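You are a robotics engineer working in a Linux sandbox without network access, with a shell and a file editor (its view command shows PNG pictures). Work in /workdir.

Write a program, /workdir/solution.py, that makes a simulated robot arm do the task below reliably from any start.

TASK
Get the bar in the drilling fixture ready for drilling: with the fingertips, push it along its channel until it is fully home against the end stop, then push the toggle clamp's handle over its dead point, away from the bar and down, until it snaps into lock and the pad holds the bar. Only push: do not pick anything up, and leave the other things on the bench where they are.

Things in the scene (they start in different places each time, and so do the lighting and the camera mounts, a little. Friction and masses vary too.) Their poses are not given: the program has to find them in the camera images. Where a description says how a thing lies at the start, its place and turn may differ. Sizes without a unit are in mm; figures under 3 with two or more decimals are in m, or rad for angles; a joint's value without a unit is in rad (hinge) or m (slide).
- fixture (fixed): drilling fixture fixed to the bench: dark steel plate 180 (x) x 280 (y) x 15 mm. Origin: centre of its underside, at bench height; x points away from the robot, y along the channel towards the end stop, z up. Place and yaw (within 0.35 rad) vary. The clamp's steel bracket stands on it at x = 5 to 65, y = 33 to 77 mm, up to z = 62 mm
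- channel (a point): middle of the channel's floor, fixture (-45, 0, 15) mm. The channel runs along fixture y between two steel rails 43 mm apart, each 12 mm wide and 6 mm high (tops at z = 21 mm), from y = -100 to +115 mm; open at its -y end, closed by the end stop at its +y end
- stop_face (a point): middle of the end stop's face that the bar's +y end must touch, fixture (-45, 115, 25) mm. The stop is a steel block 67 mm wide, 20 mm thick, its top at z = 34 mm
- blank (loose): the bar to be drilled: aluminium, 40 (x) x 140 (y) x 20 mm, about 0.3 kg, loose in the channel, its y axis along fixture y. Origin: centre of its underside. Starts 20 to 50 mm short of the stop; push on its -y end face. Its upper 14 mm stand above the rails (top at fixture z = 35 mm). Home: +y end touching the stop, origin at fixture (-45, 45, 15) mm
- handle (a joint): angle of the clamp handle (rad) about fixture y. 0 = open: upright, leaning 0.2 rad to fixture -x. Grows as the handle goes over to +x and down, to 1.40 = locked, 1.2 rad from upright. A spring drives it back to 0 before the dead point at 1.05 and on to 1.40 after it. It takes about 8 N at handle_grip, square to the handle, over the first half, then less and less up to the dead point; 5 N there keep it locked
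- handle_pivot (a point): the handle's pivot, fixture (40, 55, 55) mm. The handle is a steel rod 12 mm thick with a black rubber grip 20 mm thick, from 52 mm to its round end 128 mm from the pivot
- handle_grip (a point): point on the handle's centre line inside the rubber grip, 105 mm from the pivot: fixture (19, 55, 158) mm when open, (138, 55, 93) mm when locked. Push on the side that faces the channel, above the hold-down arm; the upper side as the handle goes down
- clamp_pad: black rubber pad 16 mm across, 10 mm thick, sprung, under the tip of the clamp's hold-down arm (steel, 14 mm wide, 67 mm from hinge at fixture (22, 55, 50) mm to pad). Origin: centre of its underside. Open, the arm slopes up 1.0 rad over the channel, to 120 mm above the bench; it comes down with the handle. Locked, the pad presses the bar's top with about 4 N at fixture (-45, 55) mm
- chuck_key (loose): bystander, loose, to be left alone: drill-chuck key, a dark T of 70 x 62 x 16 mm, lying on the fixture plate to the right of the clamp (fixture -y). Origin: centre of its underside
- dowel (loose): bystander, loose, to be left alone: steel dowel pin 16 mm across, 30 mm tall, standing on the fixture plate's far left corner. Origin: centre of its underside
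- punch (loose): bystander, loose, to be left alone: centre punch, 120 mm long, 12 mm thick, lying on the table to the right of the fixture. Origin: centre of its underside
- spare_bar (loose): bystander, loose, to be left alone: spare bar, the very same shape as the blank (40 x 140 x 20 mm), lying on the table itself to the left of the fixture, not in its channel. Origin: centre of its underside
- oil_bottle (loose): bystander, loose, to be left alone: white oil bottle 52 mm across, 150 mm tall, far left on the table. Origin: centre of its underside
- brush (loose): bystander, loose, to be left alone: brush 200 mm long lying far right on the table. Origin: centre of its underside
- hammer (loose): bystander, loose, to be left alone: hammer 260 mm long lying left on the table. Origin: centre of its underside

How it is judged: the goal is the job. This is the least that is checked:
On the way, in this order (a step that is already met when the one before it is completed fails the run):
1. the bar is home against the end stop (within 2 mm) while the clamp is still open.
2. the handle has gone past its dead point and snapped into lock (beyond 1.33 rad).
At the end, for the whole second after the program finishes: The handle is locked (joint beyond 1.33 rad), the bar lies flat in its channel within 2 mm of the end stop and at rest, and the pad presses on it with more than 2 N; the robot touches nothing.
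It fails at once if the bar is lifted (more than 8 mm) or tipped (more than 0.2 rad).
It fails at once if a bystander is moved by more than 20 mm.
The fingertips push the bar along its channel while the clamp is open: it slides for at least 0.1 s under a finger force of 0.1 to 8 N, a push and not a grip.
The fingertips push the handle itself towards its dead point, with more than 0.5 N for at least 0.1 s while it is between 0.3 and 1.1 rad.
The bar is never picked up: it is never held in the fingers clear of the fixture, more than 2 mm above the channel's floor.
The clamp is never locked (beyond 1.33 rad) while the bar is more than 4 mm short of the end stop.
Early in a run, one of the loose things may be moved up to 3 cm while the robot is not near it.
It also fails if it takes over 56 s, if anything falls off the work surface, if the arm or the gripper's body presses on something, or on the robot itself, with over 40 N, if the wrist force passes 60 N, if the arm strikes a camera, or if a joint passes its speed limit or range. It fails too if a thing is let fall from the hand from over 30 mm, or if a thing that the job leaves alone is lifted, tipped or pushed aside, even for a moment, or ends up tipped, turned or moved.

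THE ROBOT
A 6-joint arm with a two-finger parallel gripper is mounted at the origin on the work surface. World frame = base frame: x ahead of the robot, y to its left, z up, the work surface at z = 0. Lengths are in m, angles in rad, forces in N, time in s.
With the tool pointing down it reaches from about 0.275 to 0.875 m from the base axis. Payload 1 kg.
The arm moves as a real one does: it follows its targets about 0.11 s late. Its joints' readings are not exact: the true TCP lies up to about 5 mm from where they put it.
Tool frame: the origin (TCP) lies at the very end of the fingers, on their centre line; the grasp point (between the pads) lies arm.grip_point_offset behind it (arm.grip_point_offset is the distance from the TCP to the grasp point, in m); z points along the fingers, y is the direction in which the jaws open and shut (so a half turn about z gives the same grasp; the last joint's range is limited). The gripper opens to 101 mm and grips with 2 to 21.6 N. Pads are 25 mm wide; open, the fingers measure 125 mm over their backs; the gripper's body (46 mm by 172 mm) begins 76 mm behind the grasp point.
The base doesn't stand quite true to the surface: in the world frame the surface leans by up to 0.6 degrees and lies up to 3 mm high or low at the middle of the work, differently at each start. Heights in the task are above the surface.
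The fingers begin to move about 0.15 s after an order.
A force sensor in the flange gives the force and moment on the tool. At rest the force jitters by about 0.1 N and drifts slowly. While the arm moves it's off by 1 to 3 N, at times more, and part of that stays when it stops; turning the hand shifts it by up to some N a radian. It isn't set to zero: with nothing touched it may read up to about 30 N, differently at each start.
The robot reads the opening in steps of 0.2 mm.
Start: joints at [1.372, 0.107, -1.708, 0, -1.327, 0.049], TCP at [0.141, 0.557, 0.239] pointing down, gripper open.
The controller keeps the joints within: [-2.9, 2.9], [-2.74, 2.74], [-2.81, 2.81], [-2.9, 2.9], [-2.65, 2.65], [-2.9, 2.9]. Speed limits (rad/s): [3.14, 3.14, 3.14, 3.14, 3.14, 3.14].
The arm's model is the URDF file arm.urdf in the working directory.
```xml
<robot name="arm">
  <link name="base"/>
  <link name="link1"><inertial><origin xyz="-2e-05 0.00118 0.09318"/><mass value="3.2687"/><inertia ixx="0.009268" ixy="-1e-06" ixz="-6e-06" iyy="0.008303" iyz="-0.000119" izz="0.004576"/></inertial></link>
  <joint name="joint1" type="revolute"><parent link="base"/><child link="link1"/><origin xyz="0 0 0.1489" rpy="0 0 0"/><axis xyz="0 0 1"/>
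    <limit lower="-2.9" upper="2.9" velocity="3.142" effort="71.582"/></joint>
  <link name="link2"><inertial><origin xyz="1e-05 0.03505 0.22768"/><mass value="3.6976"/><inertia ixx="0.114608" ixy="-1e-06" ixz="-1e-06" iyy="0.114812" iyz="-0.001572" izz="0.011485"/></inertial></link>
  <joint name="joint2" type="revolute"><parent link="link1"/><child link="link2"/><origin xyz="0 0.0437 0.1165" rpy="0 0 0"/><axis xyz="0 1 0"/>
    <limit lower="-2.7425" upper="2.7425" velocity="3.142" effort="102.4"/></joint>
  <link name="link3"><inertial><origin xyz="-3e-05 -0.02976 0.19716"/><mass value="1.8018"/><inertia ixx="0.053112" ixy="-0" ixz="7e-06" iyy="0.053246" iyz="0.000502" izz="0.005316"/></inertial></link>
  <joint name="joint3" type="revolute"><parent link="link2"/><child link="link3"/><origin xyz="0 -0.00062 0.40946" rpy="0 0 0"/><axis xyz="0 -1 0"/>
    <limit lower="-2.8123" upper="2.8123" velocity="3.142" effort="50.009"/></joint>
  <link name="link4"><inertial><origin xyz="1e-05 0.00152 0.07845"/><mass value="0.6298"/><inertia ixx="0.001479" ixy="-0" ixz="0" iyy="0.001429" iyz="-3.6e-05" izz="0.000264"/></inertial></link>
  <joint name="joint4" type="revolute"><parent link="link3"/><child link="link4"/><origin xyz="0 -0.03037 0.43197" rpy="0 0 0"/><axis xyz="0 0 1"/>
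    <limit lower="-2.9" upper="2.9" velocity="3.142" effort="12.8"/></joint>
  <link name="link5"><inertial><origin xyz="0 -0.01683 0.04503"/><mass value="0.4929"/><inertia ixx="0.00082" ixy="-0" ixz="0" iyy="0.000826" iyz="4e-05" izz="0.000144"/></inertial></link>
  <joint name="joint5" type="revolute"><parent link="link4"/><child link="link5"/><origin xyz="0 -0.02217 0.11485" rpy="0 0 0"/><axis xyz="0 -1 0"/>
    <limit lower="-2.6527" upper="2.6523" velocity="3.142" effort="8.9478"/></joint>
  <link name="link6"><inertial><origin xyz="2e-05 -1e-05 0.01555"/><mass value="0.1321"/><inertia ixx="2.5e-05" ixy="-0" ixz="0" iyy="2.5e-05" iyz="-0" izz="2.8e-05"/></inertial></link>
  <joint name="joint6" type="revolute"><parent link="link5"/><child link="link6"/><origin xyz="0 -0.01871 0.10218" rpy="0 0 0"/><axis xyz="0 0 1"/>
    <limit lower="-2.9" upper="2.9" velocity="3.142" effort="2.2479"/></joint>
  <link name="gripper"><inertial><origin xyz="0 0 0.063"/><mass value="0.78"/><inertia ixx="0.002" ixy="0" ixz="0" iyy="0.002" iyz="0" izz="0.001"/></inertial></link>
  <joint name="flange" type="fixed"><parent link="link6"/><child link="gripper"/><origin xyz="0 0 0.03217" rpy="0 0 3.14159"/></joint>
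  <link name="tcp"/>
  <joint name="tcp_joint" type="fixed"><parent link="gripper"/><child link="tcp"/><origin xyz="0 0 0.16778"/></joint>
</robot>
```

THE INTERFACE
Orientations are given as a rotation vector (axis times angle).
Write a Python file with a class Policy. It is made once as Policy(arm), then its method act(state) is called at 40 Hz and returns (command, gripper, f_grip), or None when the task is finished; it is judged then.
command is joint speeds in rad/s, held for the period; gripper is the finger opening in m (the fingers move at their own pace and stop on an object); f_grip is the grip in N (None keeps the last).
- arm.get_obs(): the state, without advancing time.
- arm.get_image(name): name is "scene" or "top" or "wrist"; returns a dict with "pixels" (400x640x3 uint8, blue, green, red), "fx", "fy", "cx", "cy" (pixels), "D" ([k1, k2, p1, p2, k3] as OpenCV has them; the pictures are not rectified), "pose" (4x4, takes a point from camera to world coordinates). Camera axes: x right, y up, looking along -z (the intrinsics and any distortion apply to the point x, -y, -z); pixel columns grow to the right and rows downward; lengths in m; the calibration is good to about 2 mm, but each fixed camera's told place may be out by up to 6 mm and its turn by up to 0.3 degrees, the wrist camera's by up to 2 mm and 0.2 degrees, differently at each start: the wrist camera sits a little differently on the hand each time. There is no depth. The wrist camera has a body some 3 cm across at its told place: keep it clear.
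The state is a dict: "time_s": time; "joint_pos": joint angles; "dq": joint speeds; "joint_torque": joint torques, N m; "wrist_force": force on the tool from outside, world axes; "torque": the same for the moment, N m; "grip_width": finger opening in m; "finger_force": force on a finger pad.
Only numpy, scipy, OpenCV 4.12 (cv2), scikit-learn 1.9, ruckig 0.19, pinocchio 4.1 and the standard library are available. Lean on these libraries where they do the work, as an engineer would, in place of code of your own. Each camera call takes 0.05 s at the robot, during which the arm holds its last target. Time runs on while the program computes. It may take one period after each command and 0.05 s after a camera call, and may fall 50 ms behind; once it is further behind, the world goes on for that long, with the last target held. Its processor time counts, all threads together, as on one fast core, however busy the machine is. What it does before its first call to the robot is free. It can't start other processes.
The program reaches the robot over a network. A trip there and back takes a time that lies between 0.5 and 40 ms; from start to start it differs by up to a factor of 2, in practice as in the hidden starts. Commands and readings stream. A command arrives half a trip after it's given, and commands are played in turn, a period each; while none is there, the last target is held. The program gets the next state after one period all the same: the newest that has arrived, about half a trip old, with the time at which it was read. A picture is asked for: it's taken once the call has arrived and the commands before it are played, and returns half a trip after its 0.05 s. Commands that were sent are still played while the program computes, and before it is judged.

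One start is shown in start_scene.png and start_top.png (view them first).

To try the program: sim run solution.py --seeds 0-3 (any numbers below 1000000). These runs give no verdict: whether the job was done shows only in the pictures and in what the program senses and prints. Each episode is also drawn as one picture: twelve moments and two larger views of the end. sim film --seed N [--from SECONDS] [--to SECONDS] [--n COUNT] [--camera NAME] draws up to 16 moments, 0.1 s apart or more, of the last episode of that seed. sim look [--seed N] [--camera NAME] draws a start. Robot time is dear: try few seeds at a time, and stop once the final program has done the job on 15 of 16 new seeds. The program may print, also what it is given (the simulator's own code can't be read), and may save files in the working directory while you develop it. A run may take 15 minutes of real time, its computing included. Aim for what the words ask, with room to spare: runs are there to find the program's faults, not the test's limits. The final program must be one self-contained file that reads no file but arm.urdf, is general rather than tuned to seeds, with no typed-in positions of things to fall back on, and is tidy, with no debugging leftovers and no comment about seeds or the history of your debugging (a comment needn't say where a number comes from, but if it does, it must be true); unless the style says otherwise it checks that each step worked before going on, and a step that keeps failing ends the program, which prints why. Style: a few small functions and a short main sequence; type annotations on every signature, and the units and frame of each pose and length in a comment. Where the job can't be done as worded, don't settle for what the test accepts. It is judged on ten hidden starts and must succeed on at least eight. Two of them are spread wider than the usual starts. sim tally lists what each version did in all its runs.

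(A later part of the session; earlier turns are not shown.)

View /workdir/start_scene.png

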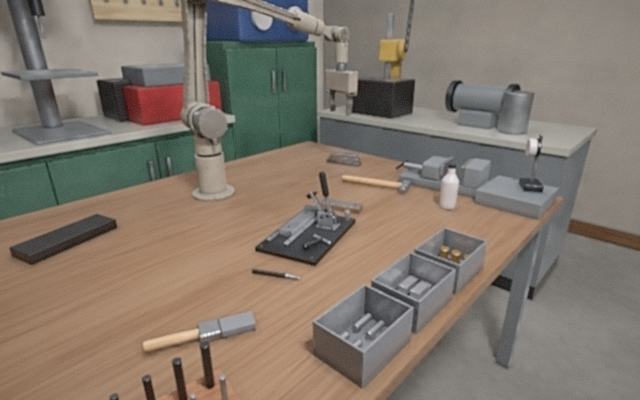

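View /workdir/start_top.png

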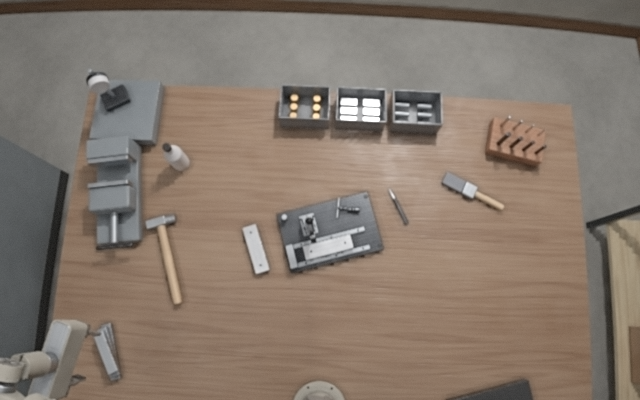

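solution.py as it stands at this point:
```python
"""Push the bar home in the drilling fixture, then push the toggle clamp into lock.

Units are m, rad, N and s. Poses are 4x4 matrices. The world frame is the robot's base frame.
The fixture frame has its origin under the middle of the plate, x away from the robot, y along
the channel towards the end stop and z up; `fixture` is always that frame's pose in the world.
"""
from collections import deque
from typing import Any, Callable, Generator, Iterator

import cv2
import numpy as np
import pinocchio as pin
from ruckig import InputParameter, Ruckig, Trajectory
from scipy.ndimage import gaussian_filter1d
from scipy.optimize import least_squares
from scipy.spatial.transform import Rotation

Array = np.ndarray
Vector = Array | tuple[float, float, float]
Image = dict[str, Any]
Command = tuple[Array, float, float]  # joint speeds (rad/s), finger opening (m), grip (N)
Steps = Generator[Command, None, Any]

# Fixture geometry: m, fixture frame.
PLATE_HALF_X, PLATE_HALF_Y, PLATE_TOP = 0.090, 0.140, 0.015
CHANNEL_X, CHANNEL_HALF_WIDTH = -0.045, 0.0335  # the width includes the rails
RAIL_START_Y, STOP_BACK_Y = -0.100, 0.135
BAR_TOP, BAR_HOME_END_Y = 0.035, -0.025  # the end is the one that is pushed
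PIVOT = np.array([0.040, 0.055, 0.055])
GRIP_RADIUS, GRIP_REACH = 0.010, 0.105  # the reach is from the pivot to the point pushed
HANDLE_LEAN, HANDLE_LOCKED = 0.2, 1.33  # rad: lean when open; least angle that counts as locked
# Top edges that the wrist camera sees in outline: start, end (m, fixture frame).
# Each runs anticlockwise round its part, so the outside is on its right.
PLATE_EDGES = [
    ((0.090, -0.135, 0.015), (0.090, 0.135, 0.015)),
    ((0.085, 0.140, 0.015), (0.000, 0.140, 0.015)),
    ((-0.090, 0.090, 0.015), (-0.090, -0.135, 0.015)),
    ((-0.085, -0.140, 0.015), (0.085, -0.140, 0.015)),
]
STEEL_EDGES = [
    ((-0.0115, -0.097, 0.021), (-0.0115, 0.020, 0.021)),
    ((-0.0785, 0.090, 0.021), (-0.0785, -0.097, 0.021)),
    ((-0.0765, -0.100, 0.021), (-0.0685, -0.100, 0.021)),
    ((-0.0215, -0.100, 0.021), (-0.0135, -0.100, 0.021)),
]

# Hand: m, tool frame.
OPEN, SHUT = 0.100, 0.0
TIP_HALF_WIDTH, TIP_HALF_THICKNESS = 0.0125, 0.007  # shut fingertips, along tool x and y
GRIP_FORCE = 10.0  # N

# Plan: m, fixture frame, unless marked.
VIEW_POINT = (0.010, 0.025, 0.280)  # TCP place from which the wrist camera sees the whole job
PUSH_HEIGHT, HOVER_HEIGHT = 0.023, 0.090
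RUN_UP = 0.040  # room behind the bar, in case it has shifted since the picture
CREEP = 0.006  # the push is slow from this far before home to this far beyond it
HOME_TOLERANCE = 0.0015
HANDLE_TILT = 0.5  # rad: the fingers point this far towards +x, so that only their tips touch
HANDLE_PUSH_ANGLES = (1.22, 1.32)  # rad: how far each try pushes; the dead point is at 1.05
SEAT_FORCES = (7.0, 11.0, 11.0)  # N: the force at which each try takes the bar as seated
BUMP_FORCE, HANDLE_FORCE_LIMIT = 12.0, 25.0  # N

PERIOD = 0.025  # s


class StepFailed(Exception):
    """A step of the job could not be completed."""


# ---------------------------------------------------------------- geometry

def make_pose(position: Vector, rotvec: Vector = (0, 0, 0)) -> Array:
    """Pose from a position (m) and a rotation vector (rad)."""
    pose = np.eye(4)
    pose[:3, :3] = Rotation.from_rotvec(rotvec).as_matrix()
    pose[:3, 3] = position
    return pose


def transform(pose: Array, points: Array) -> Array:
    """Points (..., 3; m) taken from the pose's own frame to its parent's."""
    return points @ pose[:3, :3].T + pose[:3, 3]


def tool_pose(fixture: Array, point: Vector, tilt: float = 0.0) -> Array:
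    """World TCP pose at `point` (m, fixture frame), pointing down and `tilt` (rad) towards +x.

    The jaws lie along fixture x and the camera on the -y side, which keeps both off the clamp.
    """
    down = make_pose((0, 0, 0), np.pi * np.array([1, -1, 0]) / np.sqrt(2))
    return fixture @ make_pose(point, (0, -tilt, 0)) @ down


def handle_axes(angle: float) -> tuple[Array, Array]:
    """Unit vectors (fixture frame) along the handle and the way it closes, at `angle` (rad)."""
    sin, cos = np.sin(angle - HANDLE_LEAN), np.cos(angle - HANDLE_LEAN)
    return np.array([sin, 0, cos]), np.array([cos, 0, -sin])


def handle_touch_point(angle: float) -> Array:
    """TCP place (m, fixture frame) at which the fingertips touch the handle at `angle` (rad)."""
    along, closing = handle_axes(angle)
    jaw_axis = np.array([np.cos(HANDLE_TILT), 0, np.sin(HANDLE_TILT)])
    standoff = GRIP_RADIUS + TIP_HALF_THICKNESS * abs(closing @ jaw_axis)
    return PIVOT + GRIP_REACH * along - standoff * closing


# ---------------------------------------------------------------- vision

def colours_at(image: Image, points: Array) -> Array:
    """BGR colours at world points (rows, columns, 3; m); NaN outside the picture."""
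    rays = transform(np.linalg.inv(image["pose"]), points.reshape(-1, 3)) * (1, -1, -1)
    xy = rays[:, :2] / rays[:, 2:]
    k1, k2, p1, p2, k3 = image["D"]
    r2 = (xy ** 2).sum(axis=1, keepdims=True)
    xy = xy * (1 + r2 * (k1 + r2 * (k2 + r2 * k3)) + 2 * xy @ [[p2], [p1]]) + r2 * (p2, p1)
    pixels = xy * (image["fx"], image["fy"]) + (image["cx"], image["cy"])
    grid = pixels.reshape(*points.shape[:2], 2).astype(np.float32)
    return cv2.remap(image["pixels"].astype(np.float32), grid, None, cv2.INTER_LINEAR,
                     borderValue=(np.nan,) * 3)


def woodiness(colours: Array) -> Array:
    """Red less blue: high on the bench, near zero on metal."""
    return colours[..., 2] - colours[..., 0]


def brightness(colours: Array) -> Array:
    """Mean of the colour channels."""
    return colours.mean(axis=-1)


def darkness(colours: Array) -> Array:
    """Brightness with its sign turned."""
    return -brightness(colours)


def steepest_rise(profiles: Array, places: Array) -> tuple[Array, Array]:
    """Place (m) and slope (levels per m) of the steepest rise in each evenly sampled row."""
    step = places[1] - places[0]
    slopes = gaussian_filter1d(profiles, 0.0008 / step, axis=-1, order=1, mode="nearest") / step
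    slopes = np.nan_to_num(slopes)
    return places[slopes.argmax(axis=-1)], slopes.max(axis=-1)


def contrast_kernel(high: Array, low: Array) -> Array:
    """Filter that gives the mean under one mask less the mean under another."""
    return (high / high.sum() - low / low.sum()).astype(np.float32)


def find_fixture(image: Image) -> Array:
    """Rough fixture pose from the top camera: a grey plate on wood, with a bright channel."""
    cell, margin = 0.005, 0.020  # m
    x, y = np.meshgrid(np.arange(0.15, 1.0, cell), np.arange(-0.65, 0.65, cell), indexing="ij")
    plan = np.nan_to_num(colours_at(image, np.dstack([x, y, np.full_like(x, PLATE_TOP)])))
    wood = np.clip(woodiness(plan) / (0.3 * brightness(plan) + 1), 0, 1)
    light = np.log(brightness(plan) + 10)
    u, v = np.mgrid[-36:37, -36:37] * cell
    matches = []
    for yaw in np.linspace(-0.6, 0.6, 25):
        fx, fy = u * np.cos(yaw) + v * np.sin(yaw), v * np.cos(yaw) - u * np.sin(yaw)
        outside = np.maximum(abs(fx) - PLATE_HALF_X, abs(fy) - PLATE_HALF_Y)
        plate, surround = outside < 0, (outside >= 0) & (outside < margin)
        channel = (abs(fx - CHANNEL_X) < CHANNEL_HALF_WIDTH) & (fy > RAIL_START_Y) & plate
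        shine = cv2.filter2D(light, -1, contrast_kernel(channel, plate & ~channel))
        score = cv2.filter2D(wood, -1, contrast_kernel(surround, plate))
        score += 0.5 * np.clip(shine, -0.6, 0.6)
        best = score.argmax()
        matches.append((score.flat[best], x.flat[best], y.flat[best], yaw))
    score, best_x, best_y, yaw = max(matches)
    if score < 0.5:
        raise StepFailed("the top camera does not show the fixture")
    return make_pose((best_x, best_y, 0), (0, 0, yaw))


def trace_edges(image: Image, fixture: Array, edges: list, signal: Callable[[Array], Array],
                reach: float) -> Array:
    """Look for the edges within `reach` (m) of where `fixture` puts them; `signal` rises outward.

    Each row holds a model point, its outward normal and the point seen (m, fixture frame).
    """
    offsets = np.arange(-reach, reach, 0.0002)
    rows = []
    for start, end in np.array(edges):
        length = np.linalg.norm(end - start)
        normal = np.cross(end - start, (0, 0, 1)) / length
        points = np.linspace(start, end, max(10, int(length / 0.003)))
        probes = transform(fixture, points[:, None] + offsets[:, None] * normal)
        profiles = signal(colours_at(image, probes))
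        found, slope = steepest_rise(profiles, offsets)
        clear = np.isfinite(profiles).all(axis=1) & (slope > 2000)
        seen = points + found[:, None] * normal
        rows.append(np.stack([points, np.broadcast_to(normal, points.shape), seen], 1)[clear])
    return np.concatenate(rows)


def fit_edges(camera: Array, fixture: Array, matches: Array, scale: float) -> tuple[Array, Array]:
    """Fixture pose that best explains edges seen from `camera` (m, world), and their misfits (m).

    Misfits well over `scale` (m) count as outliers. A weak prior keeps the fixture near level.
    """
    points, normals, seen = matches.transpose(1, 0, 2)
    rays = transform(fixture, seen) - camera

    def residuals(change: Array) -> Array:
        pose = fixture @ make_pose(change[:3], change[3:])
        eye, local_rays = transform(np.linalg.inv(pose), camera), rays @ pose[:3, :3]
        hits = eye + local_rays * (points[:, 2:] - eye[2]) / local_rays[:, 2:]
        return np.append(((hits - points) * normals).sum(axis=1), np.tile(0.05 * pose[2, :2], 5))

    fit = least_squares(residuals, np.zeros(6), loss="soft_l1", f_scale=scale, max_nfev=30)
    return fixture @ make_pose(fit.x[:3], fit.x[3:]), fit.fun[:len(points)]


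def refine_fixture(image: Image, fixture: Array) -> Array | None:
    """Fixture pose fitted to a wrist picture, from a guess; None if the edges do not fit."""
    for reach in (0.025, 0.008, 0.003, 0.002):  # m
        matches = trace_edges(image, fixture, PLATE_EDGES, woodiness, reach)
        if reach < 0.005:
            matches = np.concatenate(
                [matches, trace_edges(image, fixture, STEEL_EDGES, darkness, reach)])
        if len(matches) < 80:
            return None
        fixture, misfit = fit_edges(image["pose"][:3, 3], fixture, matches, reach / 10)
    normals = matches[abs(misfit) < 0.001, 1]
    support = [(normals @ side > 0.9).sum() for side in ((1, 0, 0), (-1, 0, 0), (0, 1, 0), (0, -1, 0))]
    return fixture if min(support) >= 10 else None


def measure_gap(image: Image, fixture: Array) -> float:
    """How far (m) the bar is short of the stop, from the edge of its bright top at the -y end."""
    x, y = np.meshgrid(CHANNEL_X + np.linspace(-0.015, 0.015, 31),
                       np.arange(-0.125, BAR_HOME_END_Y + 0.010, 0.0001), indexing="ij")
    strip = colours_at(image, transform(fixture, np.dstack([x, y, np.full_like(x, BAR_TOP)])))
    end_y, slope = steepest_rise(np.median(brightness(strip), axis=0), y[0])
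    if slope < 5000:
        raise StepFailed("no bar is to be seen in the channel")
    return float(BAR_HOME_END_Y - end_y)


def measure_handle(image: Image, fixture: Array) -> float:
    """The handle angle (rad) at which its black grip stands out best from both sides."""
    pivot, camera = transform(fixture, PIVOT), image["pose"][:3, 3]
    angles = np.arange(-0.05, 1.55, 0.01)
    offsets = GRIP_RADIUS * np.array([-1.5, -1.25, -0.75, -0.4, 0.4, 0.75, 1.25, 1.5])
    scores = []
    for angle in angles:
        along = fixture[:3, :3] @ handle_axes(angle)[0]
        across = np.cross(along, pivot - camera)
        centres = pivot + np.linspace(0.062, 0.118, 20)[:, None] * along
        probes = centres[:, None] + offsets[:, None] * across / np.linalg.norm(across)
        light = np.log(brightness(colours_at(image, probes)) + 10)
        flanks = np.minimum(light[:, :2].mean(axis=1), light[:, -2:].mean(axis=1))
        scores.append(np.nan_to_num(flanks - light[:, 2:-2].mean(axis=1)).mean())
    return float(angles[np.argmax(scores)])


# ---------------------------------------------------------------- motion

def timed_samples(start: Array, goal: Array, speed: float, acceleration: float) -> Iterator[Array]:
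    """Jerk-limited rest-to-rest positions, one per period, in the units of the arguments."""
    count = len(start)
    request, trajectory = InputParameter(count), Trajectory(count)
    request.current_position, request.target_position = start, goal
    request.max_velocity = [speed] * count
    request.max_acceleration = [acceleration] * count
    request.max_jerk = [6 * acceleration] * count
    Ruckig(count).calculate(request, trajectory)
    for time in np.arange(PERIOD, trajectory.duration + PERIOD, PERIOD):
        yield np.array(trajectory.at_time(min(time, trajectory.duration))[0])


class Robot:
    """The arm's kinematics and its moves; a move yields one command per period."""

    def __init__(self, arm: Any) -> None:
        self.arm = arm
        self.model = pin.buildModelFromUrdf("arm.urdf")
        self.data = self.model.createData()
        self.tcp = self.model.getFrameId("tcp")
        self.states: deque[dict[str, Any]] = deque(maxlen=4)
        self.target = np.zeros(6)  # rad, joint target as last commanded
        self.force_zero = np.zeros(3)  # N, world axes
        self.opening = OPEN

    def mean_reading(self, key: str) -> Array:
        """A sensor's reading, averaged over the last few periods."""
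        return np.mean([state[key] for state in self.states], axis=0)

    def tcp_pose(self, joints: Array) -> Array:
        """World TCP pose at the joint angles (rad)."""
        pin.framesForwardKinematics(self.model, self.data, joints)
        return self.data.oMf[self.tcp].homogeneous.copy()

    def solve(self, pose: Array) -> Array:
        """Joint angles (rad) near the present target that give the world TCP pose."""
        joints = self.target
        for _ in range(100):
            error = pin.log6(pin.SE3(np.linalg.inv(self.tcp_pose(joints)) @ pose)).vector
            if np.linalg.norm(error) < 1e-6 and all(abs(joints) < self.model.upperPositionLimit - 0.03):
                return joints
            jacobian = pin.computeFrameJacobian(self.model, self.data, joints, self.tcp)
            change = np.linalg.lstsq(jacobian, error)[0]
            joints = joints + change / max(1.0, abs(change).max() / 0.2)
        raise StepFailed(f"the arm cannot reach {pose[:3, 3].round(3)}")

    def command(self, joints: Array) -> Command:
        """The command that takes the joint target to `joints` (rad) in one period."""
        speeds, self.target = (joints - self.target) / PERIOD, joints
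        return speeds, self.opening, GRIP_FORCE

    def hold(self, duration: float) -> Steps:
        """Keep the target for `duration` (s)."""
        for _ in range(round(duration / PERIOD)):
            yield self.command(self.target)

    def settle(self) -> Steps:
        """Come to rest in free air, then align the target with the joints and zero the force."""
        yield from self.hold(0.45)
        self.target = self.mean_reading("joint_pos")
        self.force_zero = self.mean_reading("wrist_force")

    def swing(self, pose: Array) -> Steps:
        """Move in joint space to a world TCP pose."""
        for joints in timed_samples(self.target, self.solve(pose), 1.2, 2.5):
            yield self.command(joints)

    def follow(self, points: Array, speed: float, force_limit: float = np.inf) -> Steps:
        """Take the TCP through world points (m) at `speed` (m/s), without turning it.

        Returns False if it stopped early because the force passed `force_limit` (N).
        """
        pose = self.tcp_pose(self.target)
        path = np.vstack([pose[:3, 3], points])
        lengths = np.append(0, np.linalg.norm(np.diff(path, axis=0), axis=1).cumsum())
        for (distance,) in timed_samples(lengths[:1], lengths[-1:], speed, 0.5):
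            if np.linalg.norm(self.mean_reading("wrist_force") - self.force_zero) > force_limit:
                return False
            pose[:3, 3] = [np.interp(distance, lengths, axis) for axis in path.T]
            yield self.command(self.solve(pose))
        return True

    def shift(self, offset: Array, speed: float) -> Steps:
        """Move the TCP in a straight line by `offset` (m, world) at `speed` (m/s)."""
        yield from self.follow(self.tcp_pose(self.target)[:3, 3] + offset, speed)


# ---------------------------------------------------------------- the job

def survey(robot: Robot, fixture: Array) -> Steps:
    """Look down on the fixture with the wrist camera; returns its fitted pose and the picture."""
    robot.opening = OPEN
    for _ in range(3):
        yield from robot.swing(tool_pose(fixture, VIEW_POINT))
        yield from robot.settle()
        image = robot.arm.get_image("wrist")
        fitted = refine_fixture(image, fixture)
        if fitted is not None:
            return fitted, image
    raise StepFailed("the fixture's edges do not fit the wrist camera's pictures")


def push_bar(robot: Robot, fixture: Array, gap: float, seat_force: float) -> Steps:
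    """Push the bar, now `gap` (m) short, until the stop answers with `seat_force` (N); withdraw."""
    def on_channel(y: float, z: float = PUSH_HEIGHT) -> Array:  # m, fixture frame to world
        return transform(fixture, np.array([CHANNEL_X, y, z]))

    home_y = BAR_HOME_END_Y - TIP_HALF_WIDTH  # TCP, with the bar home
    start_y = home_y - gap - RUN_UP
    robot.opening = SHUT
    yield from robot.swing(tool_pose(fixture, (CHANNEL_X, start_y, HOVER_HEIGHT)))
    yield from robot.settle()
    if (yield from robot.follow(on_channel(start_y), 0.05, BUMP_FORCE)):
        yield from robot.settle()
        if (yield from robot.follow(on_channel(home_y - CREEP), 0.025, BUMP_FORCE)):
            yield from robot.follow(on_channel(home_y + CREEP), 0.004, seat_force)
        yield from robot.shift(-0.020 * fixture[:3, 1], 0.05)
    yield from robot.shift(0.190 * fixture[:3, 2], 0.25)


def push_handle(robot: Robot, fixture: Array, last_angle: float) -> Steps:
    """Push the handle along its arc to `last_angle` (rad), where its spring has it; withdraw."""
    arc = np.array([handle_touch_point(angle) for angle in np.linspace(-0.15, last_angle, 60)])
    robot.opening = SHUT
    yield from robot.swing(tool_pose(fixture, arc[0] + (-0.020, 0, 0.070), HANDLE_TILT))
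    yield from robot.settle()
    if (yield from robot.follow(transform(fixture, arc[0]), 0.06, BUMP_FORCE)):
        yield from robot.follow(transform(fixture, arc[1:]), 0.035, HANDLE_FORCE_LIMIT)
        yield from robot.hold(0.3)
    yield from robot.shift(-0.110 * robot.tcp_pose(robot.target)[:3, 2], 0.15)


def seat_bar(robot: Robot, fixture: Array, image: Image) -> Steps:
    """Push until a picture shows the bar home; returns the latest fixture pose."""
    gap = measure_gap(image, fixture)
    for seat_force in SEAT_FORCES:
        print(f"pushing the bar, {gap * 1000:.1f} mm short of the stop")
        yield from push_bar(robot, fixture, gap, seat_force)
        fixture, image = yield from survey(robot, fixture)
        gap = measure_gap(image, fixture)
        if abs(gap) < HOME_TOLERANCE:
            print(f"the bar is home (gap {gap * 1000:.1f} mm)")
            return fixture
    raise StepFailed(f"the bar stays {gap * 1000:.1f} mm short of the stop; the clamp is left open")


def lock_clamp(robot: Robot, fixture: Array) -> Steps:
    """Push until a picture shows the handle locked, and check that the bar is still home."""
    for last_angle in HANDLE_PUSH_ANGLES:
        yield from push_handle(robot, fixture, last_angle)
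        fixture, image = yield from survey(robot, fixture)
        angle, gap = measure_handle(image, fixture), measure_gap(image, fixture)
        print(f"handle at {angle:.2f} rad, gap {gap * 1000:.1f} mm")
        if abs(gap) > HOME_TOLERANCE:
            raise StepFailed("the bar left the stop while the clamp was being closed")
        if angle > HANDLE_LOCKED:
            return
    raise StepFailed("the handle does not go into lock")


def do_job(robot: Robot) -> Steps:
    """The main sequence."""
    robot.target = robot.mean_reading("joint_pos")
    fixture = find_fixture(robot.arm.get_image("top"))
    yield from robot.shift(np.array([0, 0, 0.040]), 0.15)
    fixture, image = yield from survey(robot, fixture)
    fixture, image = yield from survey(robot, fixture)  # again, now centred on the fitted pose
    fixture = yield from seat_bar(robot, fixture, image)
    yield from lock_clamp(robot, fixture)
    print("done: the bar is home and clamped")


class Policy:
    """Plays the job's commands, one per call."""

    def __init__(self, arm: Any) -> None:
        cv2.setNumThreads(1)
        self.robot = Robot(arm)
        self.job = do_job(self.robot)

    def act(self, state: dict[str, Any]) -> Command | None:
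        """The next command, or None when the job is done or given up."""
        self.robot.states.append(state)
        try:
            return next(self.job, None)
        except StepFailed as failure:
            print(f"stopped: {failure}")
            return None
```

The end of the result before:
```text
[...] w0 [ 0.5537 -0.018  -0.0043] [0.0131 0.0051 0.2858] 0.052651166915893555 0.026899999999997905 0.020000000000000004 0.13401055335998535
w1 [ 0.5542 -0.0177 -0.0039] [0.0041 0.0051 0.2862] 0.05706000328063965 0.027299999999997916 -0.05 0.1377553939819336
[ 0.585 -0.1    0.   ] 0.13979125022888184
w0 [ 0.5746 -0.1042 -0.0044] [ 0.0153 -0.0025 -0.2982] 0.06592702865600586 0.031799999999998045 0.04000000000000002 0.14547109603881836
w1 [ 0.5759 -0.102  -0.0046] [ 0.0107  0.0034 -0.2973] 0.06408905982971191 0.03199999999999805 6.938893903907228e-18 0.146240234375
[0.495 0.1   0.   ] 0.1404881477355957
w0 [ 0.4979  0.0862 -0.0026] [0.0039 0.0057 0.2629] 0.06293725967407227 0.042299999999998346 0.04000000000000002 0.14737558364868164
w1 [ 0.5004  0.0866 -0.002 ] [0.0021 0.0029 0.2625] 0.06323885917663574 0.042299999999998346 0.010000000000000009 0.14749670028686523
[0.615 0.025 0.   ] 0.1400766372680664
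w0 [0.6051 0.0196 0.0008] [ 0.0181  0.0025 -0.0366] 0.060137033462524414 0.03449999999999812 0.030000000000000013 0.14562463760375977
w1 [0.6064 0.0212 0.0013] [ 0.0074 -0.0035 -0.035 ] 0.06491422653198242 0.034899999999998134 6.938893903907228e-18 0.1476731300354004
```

```bash
cd /workdir; python - <<'E'
s=open('solution.py').read()
s=s.replace("import InputParameter, Ruckig, Trajectory","import InputParameter, Ruckig, Synchronization, Trajectory")
s=s.replace("    Ruckig(count).calc","    request.synchronization = Synchronization.Phase\n    Ruckig(count).calc")
open('solution.py','w').write(s)
E
cat solution.py dev/logtail.py > dev/logged.py; sim run dev/logged.py --seeds 0-1
```

```text
seed 0: ran (29.17 s, 0.1 s of it while the program computed)
  peaks (forces smoothed over 0.04 s; joint_speed as a share of its limit): {'wrist_N': 10.26, 'joint_speed': 0.38}
  printed:
    pushing the bar, 34.8 mm short of the stop
    the bar is home (gap -0.4 mm)
    handle at 1.40 rad, gap -0.2 mm
    done: the bar is home and clamped
    data/r_1799216153828.pkl
seed 1: ran (29.28 s, 0.05 s of it while the program computed)
  peaks (forces smoothed over 0.04 s; joint_speed as a share of its limit): {'wrist_N': 10.59, 'joint_speed': 0.38}
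  printed:
    pushing the bar, 42.1 mm short of the stop
    the bar is home (gap -0.4 mm)
    handle at 1.41 rad, gap -0.4 mm
    done: the bar is home and clamped
    data/r_1799216153920.pkl
seed 0 drawn, picture: /workdir/pics/film_8_0.png
seed 1 drawn, picture: /workdir/pics/film_8_1.png
2 run
```

View /workdir/pics/film_8_0.png

```bash
cd /workdir; cat > dev/lg.py <<'E'
import sys;sys.path.insert(0,'.')
from solution import *
import pickle
np.set_printoptions(precision=1,suppress=True,linewidth=200)
d=pickle.load(open(sys.argv[1],'rb'));r=Robot(None);F=d['F'][1];Fi=np.linalg.inv(F)
for G in d['F']: print(G[:3,3]*1000,Rotation.from_matrix(G[:3,:3]).as_rotvec()*1000)
for st,q,z in d['log'][::6]:
    if st['time_s']>6: print('%.2f'%st['time_s'],(Fi@r.tcp_pose(st['joint_pos']))[:3,3]*1000,(Fi@r.tcp_pose(q))[:3,3]*1000,(st['wrist_force']-z)@F[:3,:3],'%.1f'%(st['grip_width']*1000),st['finger_force'])
cv2.imwrite('pics/z.png',np.vstack([np.hstack([i['pixels'] for i in d['ims'][k:k+2]]) for k in(1,3)]))
E
python dev/lg.py data/r_1799216153828.pkl
```

View /workdir/pics/z.png

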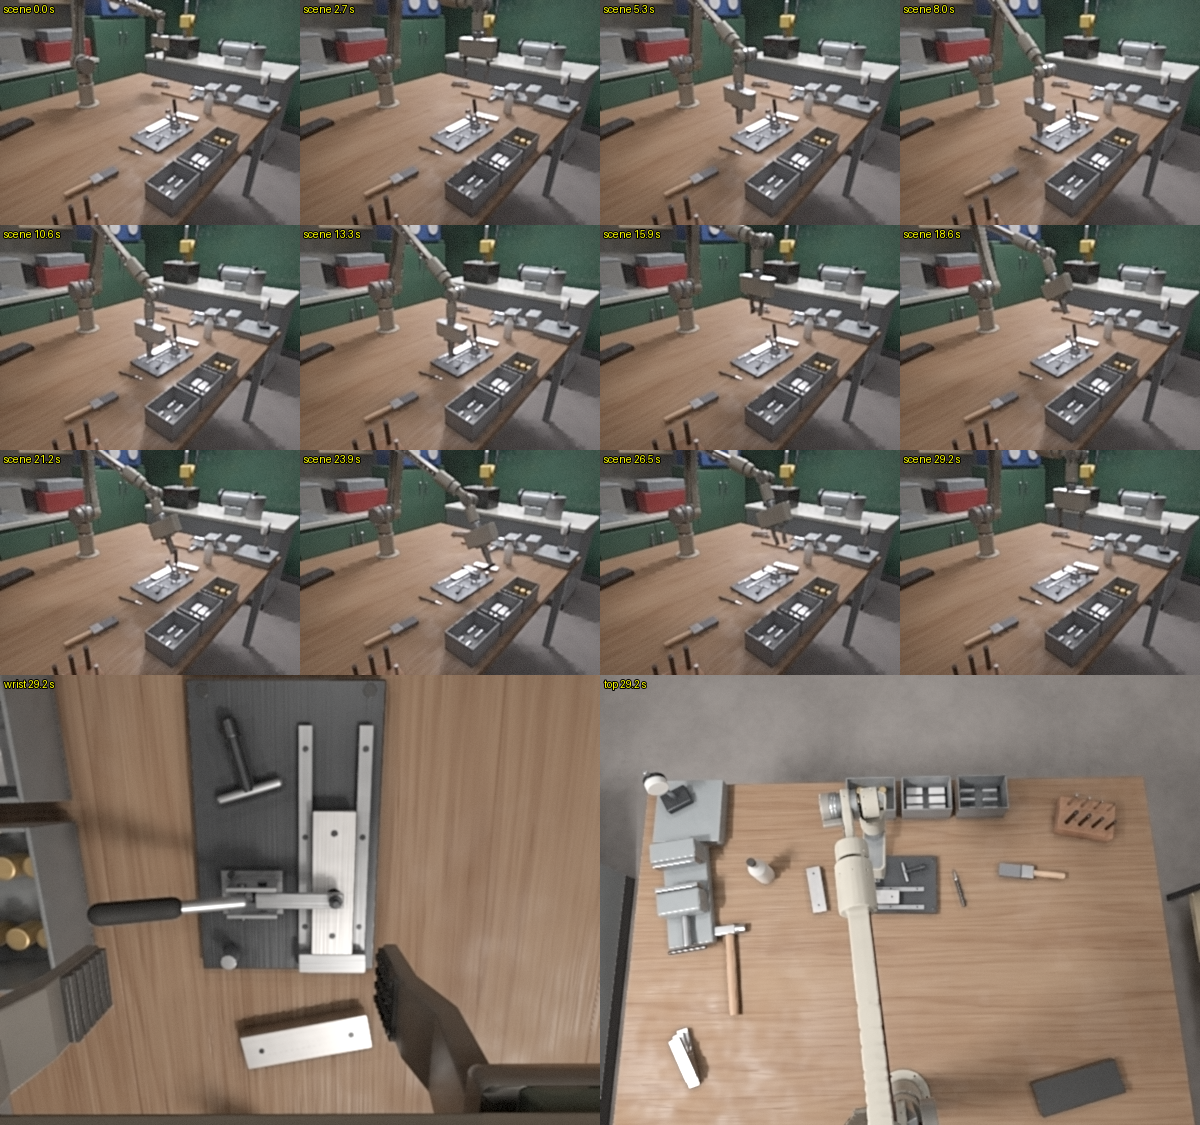

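```text
[606.4  20.5   1.6] [  2.6  -3.1 -36.1]
[606.4  20.5   1.4] [  1.2  -3.1 -35.5]
[606.3  20.5   1.6] [  2.5  -3.3 -35.6]
[606.4  20.6   1.7] [ -0.2  -3.5 -34.9]
6.06 [ -44.1 -112.3   87.3] [ -44.4 -112.4   80.7] [-0.1  0.8 -0.2] 0.4 0.0
6.21 [ -45.6 -112.2   78.6] [ -44.5 -112.3   73.2] [-0.8 -0.4 -0.3] 0.4 0.0
6.36 [ -45.5 -112.3   71.1] [ -44.6 -112.3   65.7] [-0.4  0.1 -0.1] 0.4 0.0
6.51 [ -45.6 -112.3   63.6] [ -44.6 -112.3   58.2] [-1.9 -0.1 -0.3] 0.4 0.0
6.66 [ -45.6 -112.3   56.2] [ -44.7 -112.3   50.7] [ 0.3  1.1 -0.1] 0.4 0.0
6.81 [ -45.7 -112.3   48.7] [ -44.8 -112.3   43.2] [-0.6 -0.1 -0.5] 0.4 0.0
6.96 [ -45.7 -112.3   41.2] [ -44.9 -112.3   35.7] [-1.3 -0.1 -0.1] 0.4 0.0
7.11 [ -45.8 -112.3   33.7] [ -44.9 -112.3   28.2] [-1.1  1.1  0.1] 0.4 0.0
7.26 [ -46.  -112.3   26.3] [ -45.  -112.3   23.3] [-0.7  0.7 -0.8] 0.4 0.0
7.41 [ -46.7 -112.3   21.9] [ -45.  -112.3   23. ] [-0.8  0.2 -0.4] 0.4 0.0
7.56 [ -45.8 -112.3   22.4] [ -45.  -112.3   23. ] [0.3 0.8 0. ] 0.4 0.0
7.71 [ -46.2 -112.3   22.1] [ -45.  -112.3   23. ] [-0.3  1.  -0.8] 0.4 0.0
7.86 [ -46.3 -112.3   22. ] [ -46.  -112.2   22.3] [ 0.  -0.5  0.5] 0.4 0.0
8.01 [ -45.9 -112.1   22.3] [ -45.9 -109.6   22.3] [-0.6 -0.9  0.6] 0.4 0.0
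8.16 [ -46.1 -108.9   21.9] [ -45.9 -105.8   22.3] [-0.7 -0.8  0. ] 0.4 0.0
8.31 [ -45.9 -105.1   22.2] [ -45.8 -102.1   22.4] [-1.2 -1.   0.8] 0.4 0.0
8.46 [ -45.9 -101.3   22.3] [-45.8 -98.3  22.4] [-0.6 -0.6  0.4] 0.4 0.0
8.61 [-45.8 -97.6  22.4] [-45.7 -94.6  22.5] [-0.7 -1.5 -0.4] 0.4 0.0
8.76 [-45.8 -93.9  22.4] [-45.7 -90.8  22.5] [ 0.4 -0.3 -0.1] 0.4 0.0
8.91 [-45.7 -90.2  22.5] [-45.6 -87.1  22.5] [-0.6 -1.3  0.4] 0.4 0.0
9.06 [-45.7 -86.4  22.5] [-45.6 -83.3  22.6] [-1.7 -1.1  0.1] 0.4 0.0
9.21 [-45.6 -82.6  22.6] [-45.5 -79.6  22.6] [-1.1 -1.5  0.1] 0.4 0.0
9.36 [-45.6 -78.9  22.6] [-45.5 -75.8  22.7] [ 0.1  0.1 -0.2] 0.4 0.0
9.51 [-45.5 -75.2  22.6] [-45.4 -72.1  22.7] [-0.3 -0.8 -0.5] 0.4 0.0
9.66 [-45.5 -71.6  22.7] [-45.3 -68.4  22.7] [-0.7 -2.6  0.5] 0.4 0.07419838137138868
9.81 [-45.5 -68.1  22.7] [-45.3 -64.6  22.8] [-0.5 -1.8  0.6] 0.4 0.26634758673026226
9.96 [-45.4 -64.3  22.7] [-45.2 -60.9  22.8] [-1.  -2.2  0.1] 0.4 0.2594161210436141
10.11 [-45.4 -60.3  22.7] [-45.2 -57.1  22.9] [-0.8 -0.8  0.7] 0.4 0.24839743309712503
10.26 [-45.4 -56.5  22.8] [-45.1 -53.4  22.9] [-1.3 -1.5 -0.3] 0.4 0.2401614055997925
10.41 [-45.3 -52.7  22.8] [-45.1 -49.6  22.9] [-1.1 -0.8  0. ] 0.4 0.235115910472814
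10.56 [-45.3 -48.9  22.8] [-45.  -45.9  23. ] [-0.8 -1.1  0.2] 0.4 0.22882348588609602
10.71 [-45.2 -45.2  22.8] [-45.  -43.5  23. ] [-0.6 -1.5  0.4] 0.4 0.22038807583157904
10.86 [-45.2 -43.4  22.9] [-45.  -43.2  23. ] [-0.7 -1.   0.5] 0.4 0.16911615639401134
11.01 [-45.2 -43.2  22.9] [-45.  -42.6  23. ] [-0.6 -1.2 -0. ] 0.4 0.2588497036776971
11.16 [-45.2 -42.6  22.9] [-45. -42.  23.] [-1.4 -1.3 -0.4] 0.4 0.239253549661953
11.31 [-45.2 -42.   22.9] [-45.  -41.4  23. ] [-1.4 -1.5 -0.6] 0.4 0.23801551418728195
11.46 [-45.2 -41.3  22.9] [-45.  -40.8  23. ] [-0.5 -1.5 -0.4] 0.4 0.2403145375137683
11.61 [-45.2 -40.7  22.9] [-45.  -40.2  23. ] [-1.1 -1.2 -0.2] 0.4 0.24130615529429633
11.76 [-45.2 -40.1  22.9] [-45.  -39.6  23. ] [-0.7 -1.4  0.1] 0.4 0.2416913179331459
11.91 [-45.2 -39.5  22.9] [-45. -39.  23.] [-0.1 -1.4  0.1] 0.4 0.2423577883746475
12.06 [-45.2 -38.9  22.9] [-45.  -38.4  23. ] [-0.  -1.1 -0.5] 0.4 0.24291723282658495
12.21 [-45.2 -38.3  22.9] [-45.  -37.8  23. ] [-0.7 -1.4 -0.1] 0.4 0.243403046624735
12.36 [-45.2 -37.7  22.9] [-45.  -37.2  23. ] [-0.7 -0.9 -0.2] 0.4 0.24413870683929417
12.51 [-45.2 -37.1  22.9] [-45.  -36.6  23. ] [-0.3 -0.6 -0.1] 0.4 0.24474022757203784
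12.66 [-45.2 -36.7  23. ] [-45. -36.  23.] [ 0.  -1.   0.4] 0.4 0.487573268765118
12.81 [-45.2 -36.6  23. ] [-45.  -35.4  23. ] [ 0.1 -1.3  0. ] 0.4 0.817907532909885
12.96 [-45.2 -36.6  23. ] [-45.  -34.8  23. ] [ 0.1 -3.3  0.2] 0.4 1.365181168075651
13.11 [-45.2 -36.6  23. ] [-45.  -34.2  23. ] [ 0.1 -4.7 -0.1] 0.4 2.1198213240131736
13.26 [-45.2 -36.6  23. ] [-45.  -33.6  23. ] [ 0.1 -6.7 -0.2] 0.4 2.96106465111734
13.41 [-45.2 -36.6  23. ] [-45.  -33.9  23. ] [-0.4 -7.9 -0.2] 0.4 3.4051019168059327
13.56 [-45.2 -36.6  23. ] [-45.  -39.5  23. ] [-0.6 -6.5 -0.1] 0.4 2.7939355829278156
13.71 [-45.2 -37.2  22.9] [-45. -47.  23.] [-0.7 -0.5 -0.1] 0.4 0.0
13.86 [-44.9 -45.9  23.2] [-45.  -52.8  23. ] [-1.3 -0.2  0.7] 0.4 0.0
14.01 [-44.9 -52.1  23.2] [-45.  -53.4  23. ] [-0.6 -0.3  0.4] 0.4 0.0
14.16 [-45.  -52.9  23.2] [-45.  -53.4  25.7] [-0.5  0.2  0.2] 0.4 0.0
14.31 [-46.6 -53.2  25.8] [-45.  -53.4  38.2] [-1.   0.  -0.3] 0.4 0.0
14.46 [-45.9 -53.3  40.8] [-45.  -53.4  61.9] [-0.6 -1.  -1. ] 0.4 0.0
14.61 [-45.5 -53.3  66.9] [-45.  -53.4  96. ] [-0.2 -1.1  0.2] 0.4 0.0
14.76 [-45.1 -53.3 102.3] [-45.  -53.4 133.4] [-0.8 -0.5  0.1] 0.4 0.0
14.91 [-44.8 -53.2 140.2] [-45.  -53.4 168.7] [-1.9 -1.8 -1.3] 0.4 0.0
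15.06 [-44.5 -53.2 175. ] [-45.  -53.4 194.4] [-1.2 -0.   0.9] 0.4 0.0
15.21 [-44.5 -53.2 199.2] [-45.  -53.4 208.9] [-1.1 -1.   0.8] 0.4 0.0
15.36 [-44.9 -53.3 210.7] [-45.  -53.4 212.9] [-0.5 -1.  -0.3] 0.4 0.0
15.51 [-45.5 -53.4 212.4] [-44.7 -53.1 213.3] [-0.9 -0.8 -0.3] 0.4 0.0
15.66 [-45.2 -53.1 213.2] [-37.5 -45.  220.9] [ 0.4 -1.1 -1.3] 3.6 0.0
15.81 [-36.1 -42.7 222.7] [-18.9 -21.4 242. ] [-1.4 -1.6  0. ] 22.9 0.0
15.96 [-15.8 -17.7 245.3] [ -0.2   6.8 265.5] [-0.1 -0.2 -0.6] 44.4 0.0
16.11 [  2.5  10.2 268. ] [  8.9  22.9 278.4] [-0.2 -0.4  1.5] 65.7 0.0
16.26 [  9.9  24.2 278.8] [ 10.  25. 280.] [-0.5 -0.3  0.5] 87.2 0.0
16.41 [  9.5  24.6 278.8] [ 10.  25. 280.] [-1.1 -0.9 -0.2] 99.2 0.0
16.56 [  9.6  24.7 279.3] [ 10.  25. 280.] [-0.4 -0.6 -0.2] 99.9 0.0
16.71 [  9.5  24.8 279. ] [ 10.  25. 280.] [-0.7  0.3 -0.2] 99.9 0.0
16.91 [  9.8  24.8 279.6] [  9.2  25.  278.1] [ 0.7 -0.7 -0. ] 99.9 0.0
17.06 [ 10.7  24.9 279.6] [  7.2  26.4 272.6] [ 0.9 -0.7  1.4] 87.9 0.0
17.21 [  8.   26.7 272.9] [  2.5  29.5 261.8] [ 0.7 -0.9  0.5] 66.8 0.0
17.36 [  2.7  30.3 262.5] [ -5.7  34.9 247.4] [-0.1 -1.5  0.6] 45.5 0.0
17.51 [ -6.8  36.3 248.7] [-16.1  42.4 233.7] [ 0.6 -0.6 -0.3] 24.0 0.0
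17.66 [-18.4  43.9 235.5] [-25.3  49.5 224. ] [-1.   0.7  1.5] 3.6 0.0
17.81 [-27.9  50.4 226.3] [-30.8  53.8 219. ] [ 0.4 -0.8  0.6] 0.4 0.0
17.96 [-32.6  54.  222. ] [-32.   54.7 218. ] [ 0.  -0.3  1.5] 0.4 0.0
18.11 [-31.7  54.9 221.3] [-32.   54.7 218. ] [ 1.  -0.4  1.1] 0.4 0.0
18.26 [-31.2  55.  220.8] [-32.   54.7 218. ] [ 0.4 -1.1  1. ] 0.4 0.0
18.41 [-31.4  55.  219.6] [-32.   54.7 218. ] [ 0.8 -1.3  1.1] 0.4 0.0
18.56 [-31.4  55.  219.3] [-31.2  55.  218.7] [-0.4 -0.1  0.3] 0.4 0.0
18.71 [-30.5  55.3 218.1] [-29.3  55.  211.9] [-0.4  0.6  0.3] 0.4 0.0
18.86 [-29.1  55.4 210. ] [-27.   54.9 203.2] [ 0.1  1.3 -0.1] 0.4 0.0
19.01 [-27.   55.1 200.7] [-24.6  54.9 194.5] [-0.8  0.2 -0.8] 0.4 0.0
19.16 [-24.4  55.  192.4] [-22.2  54.9 185.8] [-1.1  0.6  0.3] 0.4 0.0
19.31 [-22.   54.9 183.8] [-19.9  54.8 177.2] [-1.4  0.3 -0.6] 0.4 0.0
19.46 [-19.5  54.9 175.3] [-17.5  54.8 168.5] [-0.5  1.   0.2] 0.4 0.0
19.61 [-17.2  54.8 166.6] [-15.2  54.8 159.8] [ 0.2  1.5 -0.5] 0.4 0.0
19.76 [-14.8  54.8 157.9] [-12.9  54.8 151.4] [-0.5  0.3 -0.3] 0.4 0.0
19.91 [-13.1  54.7 149.7] [-12.   54.8 148.1] [0.1 0.2 0. ] 0.4 0.0
20.06 [-12.4  54.7 147.2] [-11.5  54.8 148.3] [ 0.2  0.9 -0.4] 0.4 0.0
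20.21 [-11.9  54.6 147.4] [ -7.6  54.8 150.4] [-0.8  0.8 -0.4] 0.4 0.0
20.36 [ -7.3  54.7 149.8] [ -2.8  54.7 152.6] [-1.1 -0.1 -1.1] 0.4 0.0
20.51 [ -2.2  54.8 152.4] [  2.1  54.7 154.6] [-0.2  0.6 -0.9] 0.4 0.0
20.66 [  2.6  54.7 154.2] [  7.   54.7 156.3] [ 0.2  0.5 -1.1] 0.4 0.0
20.81 [  5.2  54.5 154.1] [ 12.   54.7 157.8] [-5.7  0.8  1.3] 0.4 1.9312870502471924
20.96 [  7.   54.2 153.6] [ 17.1  54.7 159. ] [-9.8  1.2  3.8] 0.4 4.288950115442276
21.11 [ 11.9  54.1 154.5] [ 22.3  54.7 160. ] [-9.3  1.   3.8] 0.4 4.299611449241638
21.26 [ 17.3  54.1 155.6] [ 27.5  54.7 160.7] [-8.8  0.9  3.4] 0.4 4.272620379924774
21.41 [ 22.9  54.1 156.5] [ 32.7  54.7 161.2] [-9.   2.   3.6] 0.4 4.221273064613342
21.56 [ 28.1  54.2 156.7] [ 38.   54.7 161.4] [-8.8  1.   1.8] 0.4 4.169807285070419
21.71 [ 33.5  54.3 156.8] [ 43.2  54.7 161.3] [-8.8  1.   2.3] 0.4 4.073196351528168
21.86 [ 38.8  54.2 156.5] [ 48.5  54.7 161. ] [-7.8 -0.2  2.7] 0.4 3.923482596874237
22.01 [ 43.7  53.7 155.6] [ 53.7  54.7 160.4] [-8.   1.1  2.5] 0.4 3.8917945325374603
22.16 [ 49.   53.6 155. ] [ 58.9  54.7 159.6] [-8.2  0.4  1.7] 0.4 3.778127753175795
22.31 [ 54.5  53.6 154.3] [ 64.   54.7 158.5] [-6.9  0.6  2.3] 0.4 3.6078097578138113
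22.46 [ 60.1  53.6 153.3] [ 69.1  54.7 157.1] [-6.9  0.9  2.1] 0.4 3.3885437808930874
22.61 [ 65.4  53.9 152. ] [ 74.1  54.7 155.5] [-7.6  0.2  2. ] 0.4 3.1177156046032906
22.76 [ 70.8  54.  150.4] [ 79.   54.7 153.7] [-6.4  1.   2.4] 0.4 2.8195614740252495
22.91 [ 76.   54.  148.7] [ 83.8  54.7 151.6] [-5.6  0.6  1.9] 0.4 2.4894149601459503
23.06 [ 81.4  54.  146.6] [ 88.5  54.7 149.2] [-5.5 -0.4  0.8] 0.4 2.0608482509851456
23.21 [ 86.8  54.2 144.9] [ 93.1  54.8 146.7] [-5.2  1.2 -0.1] 0.4 1.6595900058746338
23.36 [ 93.1  54.7 144.3] [ 97.5  54.8 143.9] [-4.   0.7 -0.8] 0.4 1.27431258559227
23.51 [ 99.8  55.2 144.6] [101.9  54.8 140.9] [-2.8  1.3 -0.2] 0.4 0.9045781753957272
23.66 [105.   55.3 142.7] [106.   54.8 137.7] [-2.   0.2 -0. ] 0.4 0.5406344868242741
23.81 [109.   55.3 139.3] [110.   54.8 134.3] [0.1 1.1 0.2] 0.4 0.19911596551537514
23.96 [111.3  54.8 133.8] [113.8  54.8 130.7] [ 0.6  1.  -0.9] 0.4 0.0
24.11 [114.5  54.8 129.5] [117.5  54.8 126.9] [-0.2  1.3  0.2] 0.4 0.0
24.26 [118.1  54.9 125.8] [120.9  54.8 122.9] [ 0.5  0.7 -0.3] 0.4 0.0
24.41 [121.3  54.9 121.6] [123.7  54.8 119.4] [-0.8  0.5  0.1] 0.4 0.0
24.56 [123.3  54.7 118.2] [124.   54.8 119. ] [-0.4  1.5  0. ] 0.4 0.0
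24.71 [123.9  54.9 118.6] [124.   54.8 119. ] [-1.   0.8 -0.2] 0.4 0.0
24.86 [123.9  54.8 118.4] [124.   54.8 119. ] [-0.3  0.8 -0.4] 0.4 0.0
25.01 [124.1  54.9 118.8] [122.7  54.8 121.4] [-0.6  0.4 -0.2] 0.4 0.0
25.16 [121.9  54.1 121.6] [116.7  54.8 132.3] [-0.1 -0.1 -0.7] 0.4 0.0
25.31 [115.1  54.1 134.7] [106.5  54.7 150.8] [ 0.3  0.7 -0.1] 0.4 0.0
25.46 [105.3  54.6 155.1] [ 95.7  54.7 170.5] [-0.9  0.9 -1.1] 0.4 0.0
25.61 [ 94.4  54.7 175.4] [ 84.9  54.6 190.2] [ 0.6  0.1 -1.2] 0.4 0.0
25.76 [ 83.7  54.7 195.2] [ 75.7  54.6 206.9] [-0.1  1.1  1. ] 0.4 0.0
25.91 [ 75.5  54.8 210.7] [ 71.5  54.6 214.6] [0.2 1.  0.3] 0.4 0.0
26.06 [ 71.6  54.7 215.3] [ 71.   54.6 215.4] [-0.3  0.4  0.5] 0.4 0.0
26.21 [ 70.2  54.4 214. ] [ 70.4  53.5 216. ] [-0.4 -0.1 -1.2] 0.4 0.0
26.36 [ 68.   53.4 213.7] [ 67.   48.8 219.1] [-0.1 -0.  -1. ] 16.0 0.0
26.51 [ 64.5  48.2 217.8] [ 59.2  41.2 226.4] [ 0.2  1.5 -0.3] 37.1 0.0
26.66 [ 56.   40.5 225.6] [ 45.8  33.4 239.4] [-0.5  2.8  0.3] 58.6 0.0
26.81 [ 43.4  33.  239.8] [ 30.1  28.2 256.1] [-1.5  0.  -1.5] 80.1 0.0
26.96 [ 29.4  28.1 256.7] [ 17.8  25.7 270.5] [-0.8 -0.2  0.1] 97.9 0.0
27.11 [ 18.4  25.8 270.3] [ 11.2  24.7 278.6] [ 0.7  1.2 -1. ] 99.9 0.0
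27.26 [ 12.7  24.9 277.2] [  9.9  24.6 280.2] [ 0.5  0.7 -1.4] 99.9 0.0
27.41 [ 10.4  24.9 278.5] [  9.9  24.6 280.2] [-0.2  0.6 -0.4] 99.9 0.0
27.56 [  9.9  24.8 278.6] [  9.9  24.6 280.2] [-0.3  0.6 -0.6] 99.9 0.0
27.71 [  9.9  24.7 278.9] [  9.9  24.6 280.2] [-0.7  0.9 -0.4] 99.9 0.0
```

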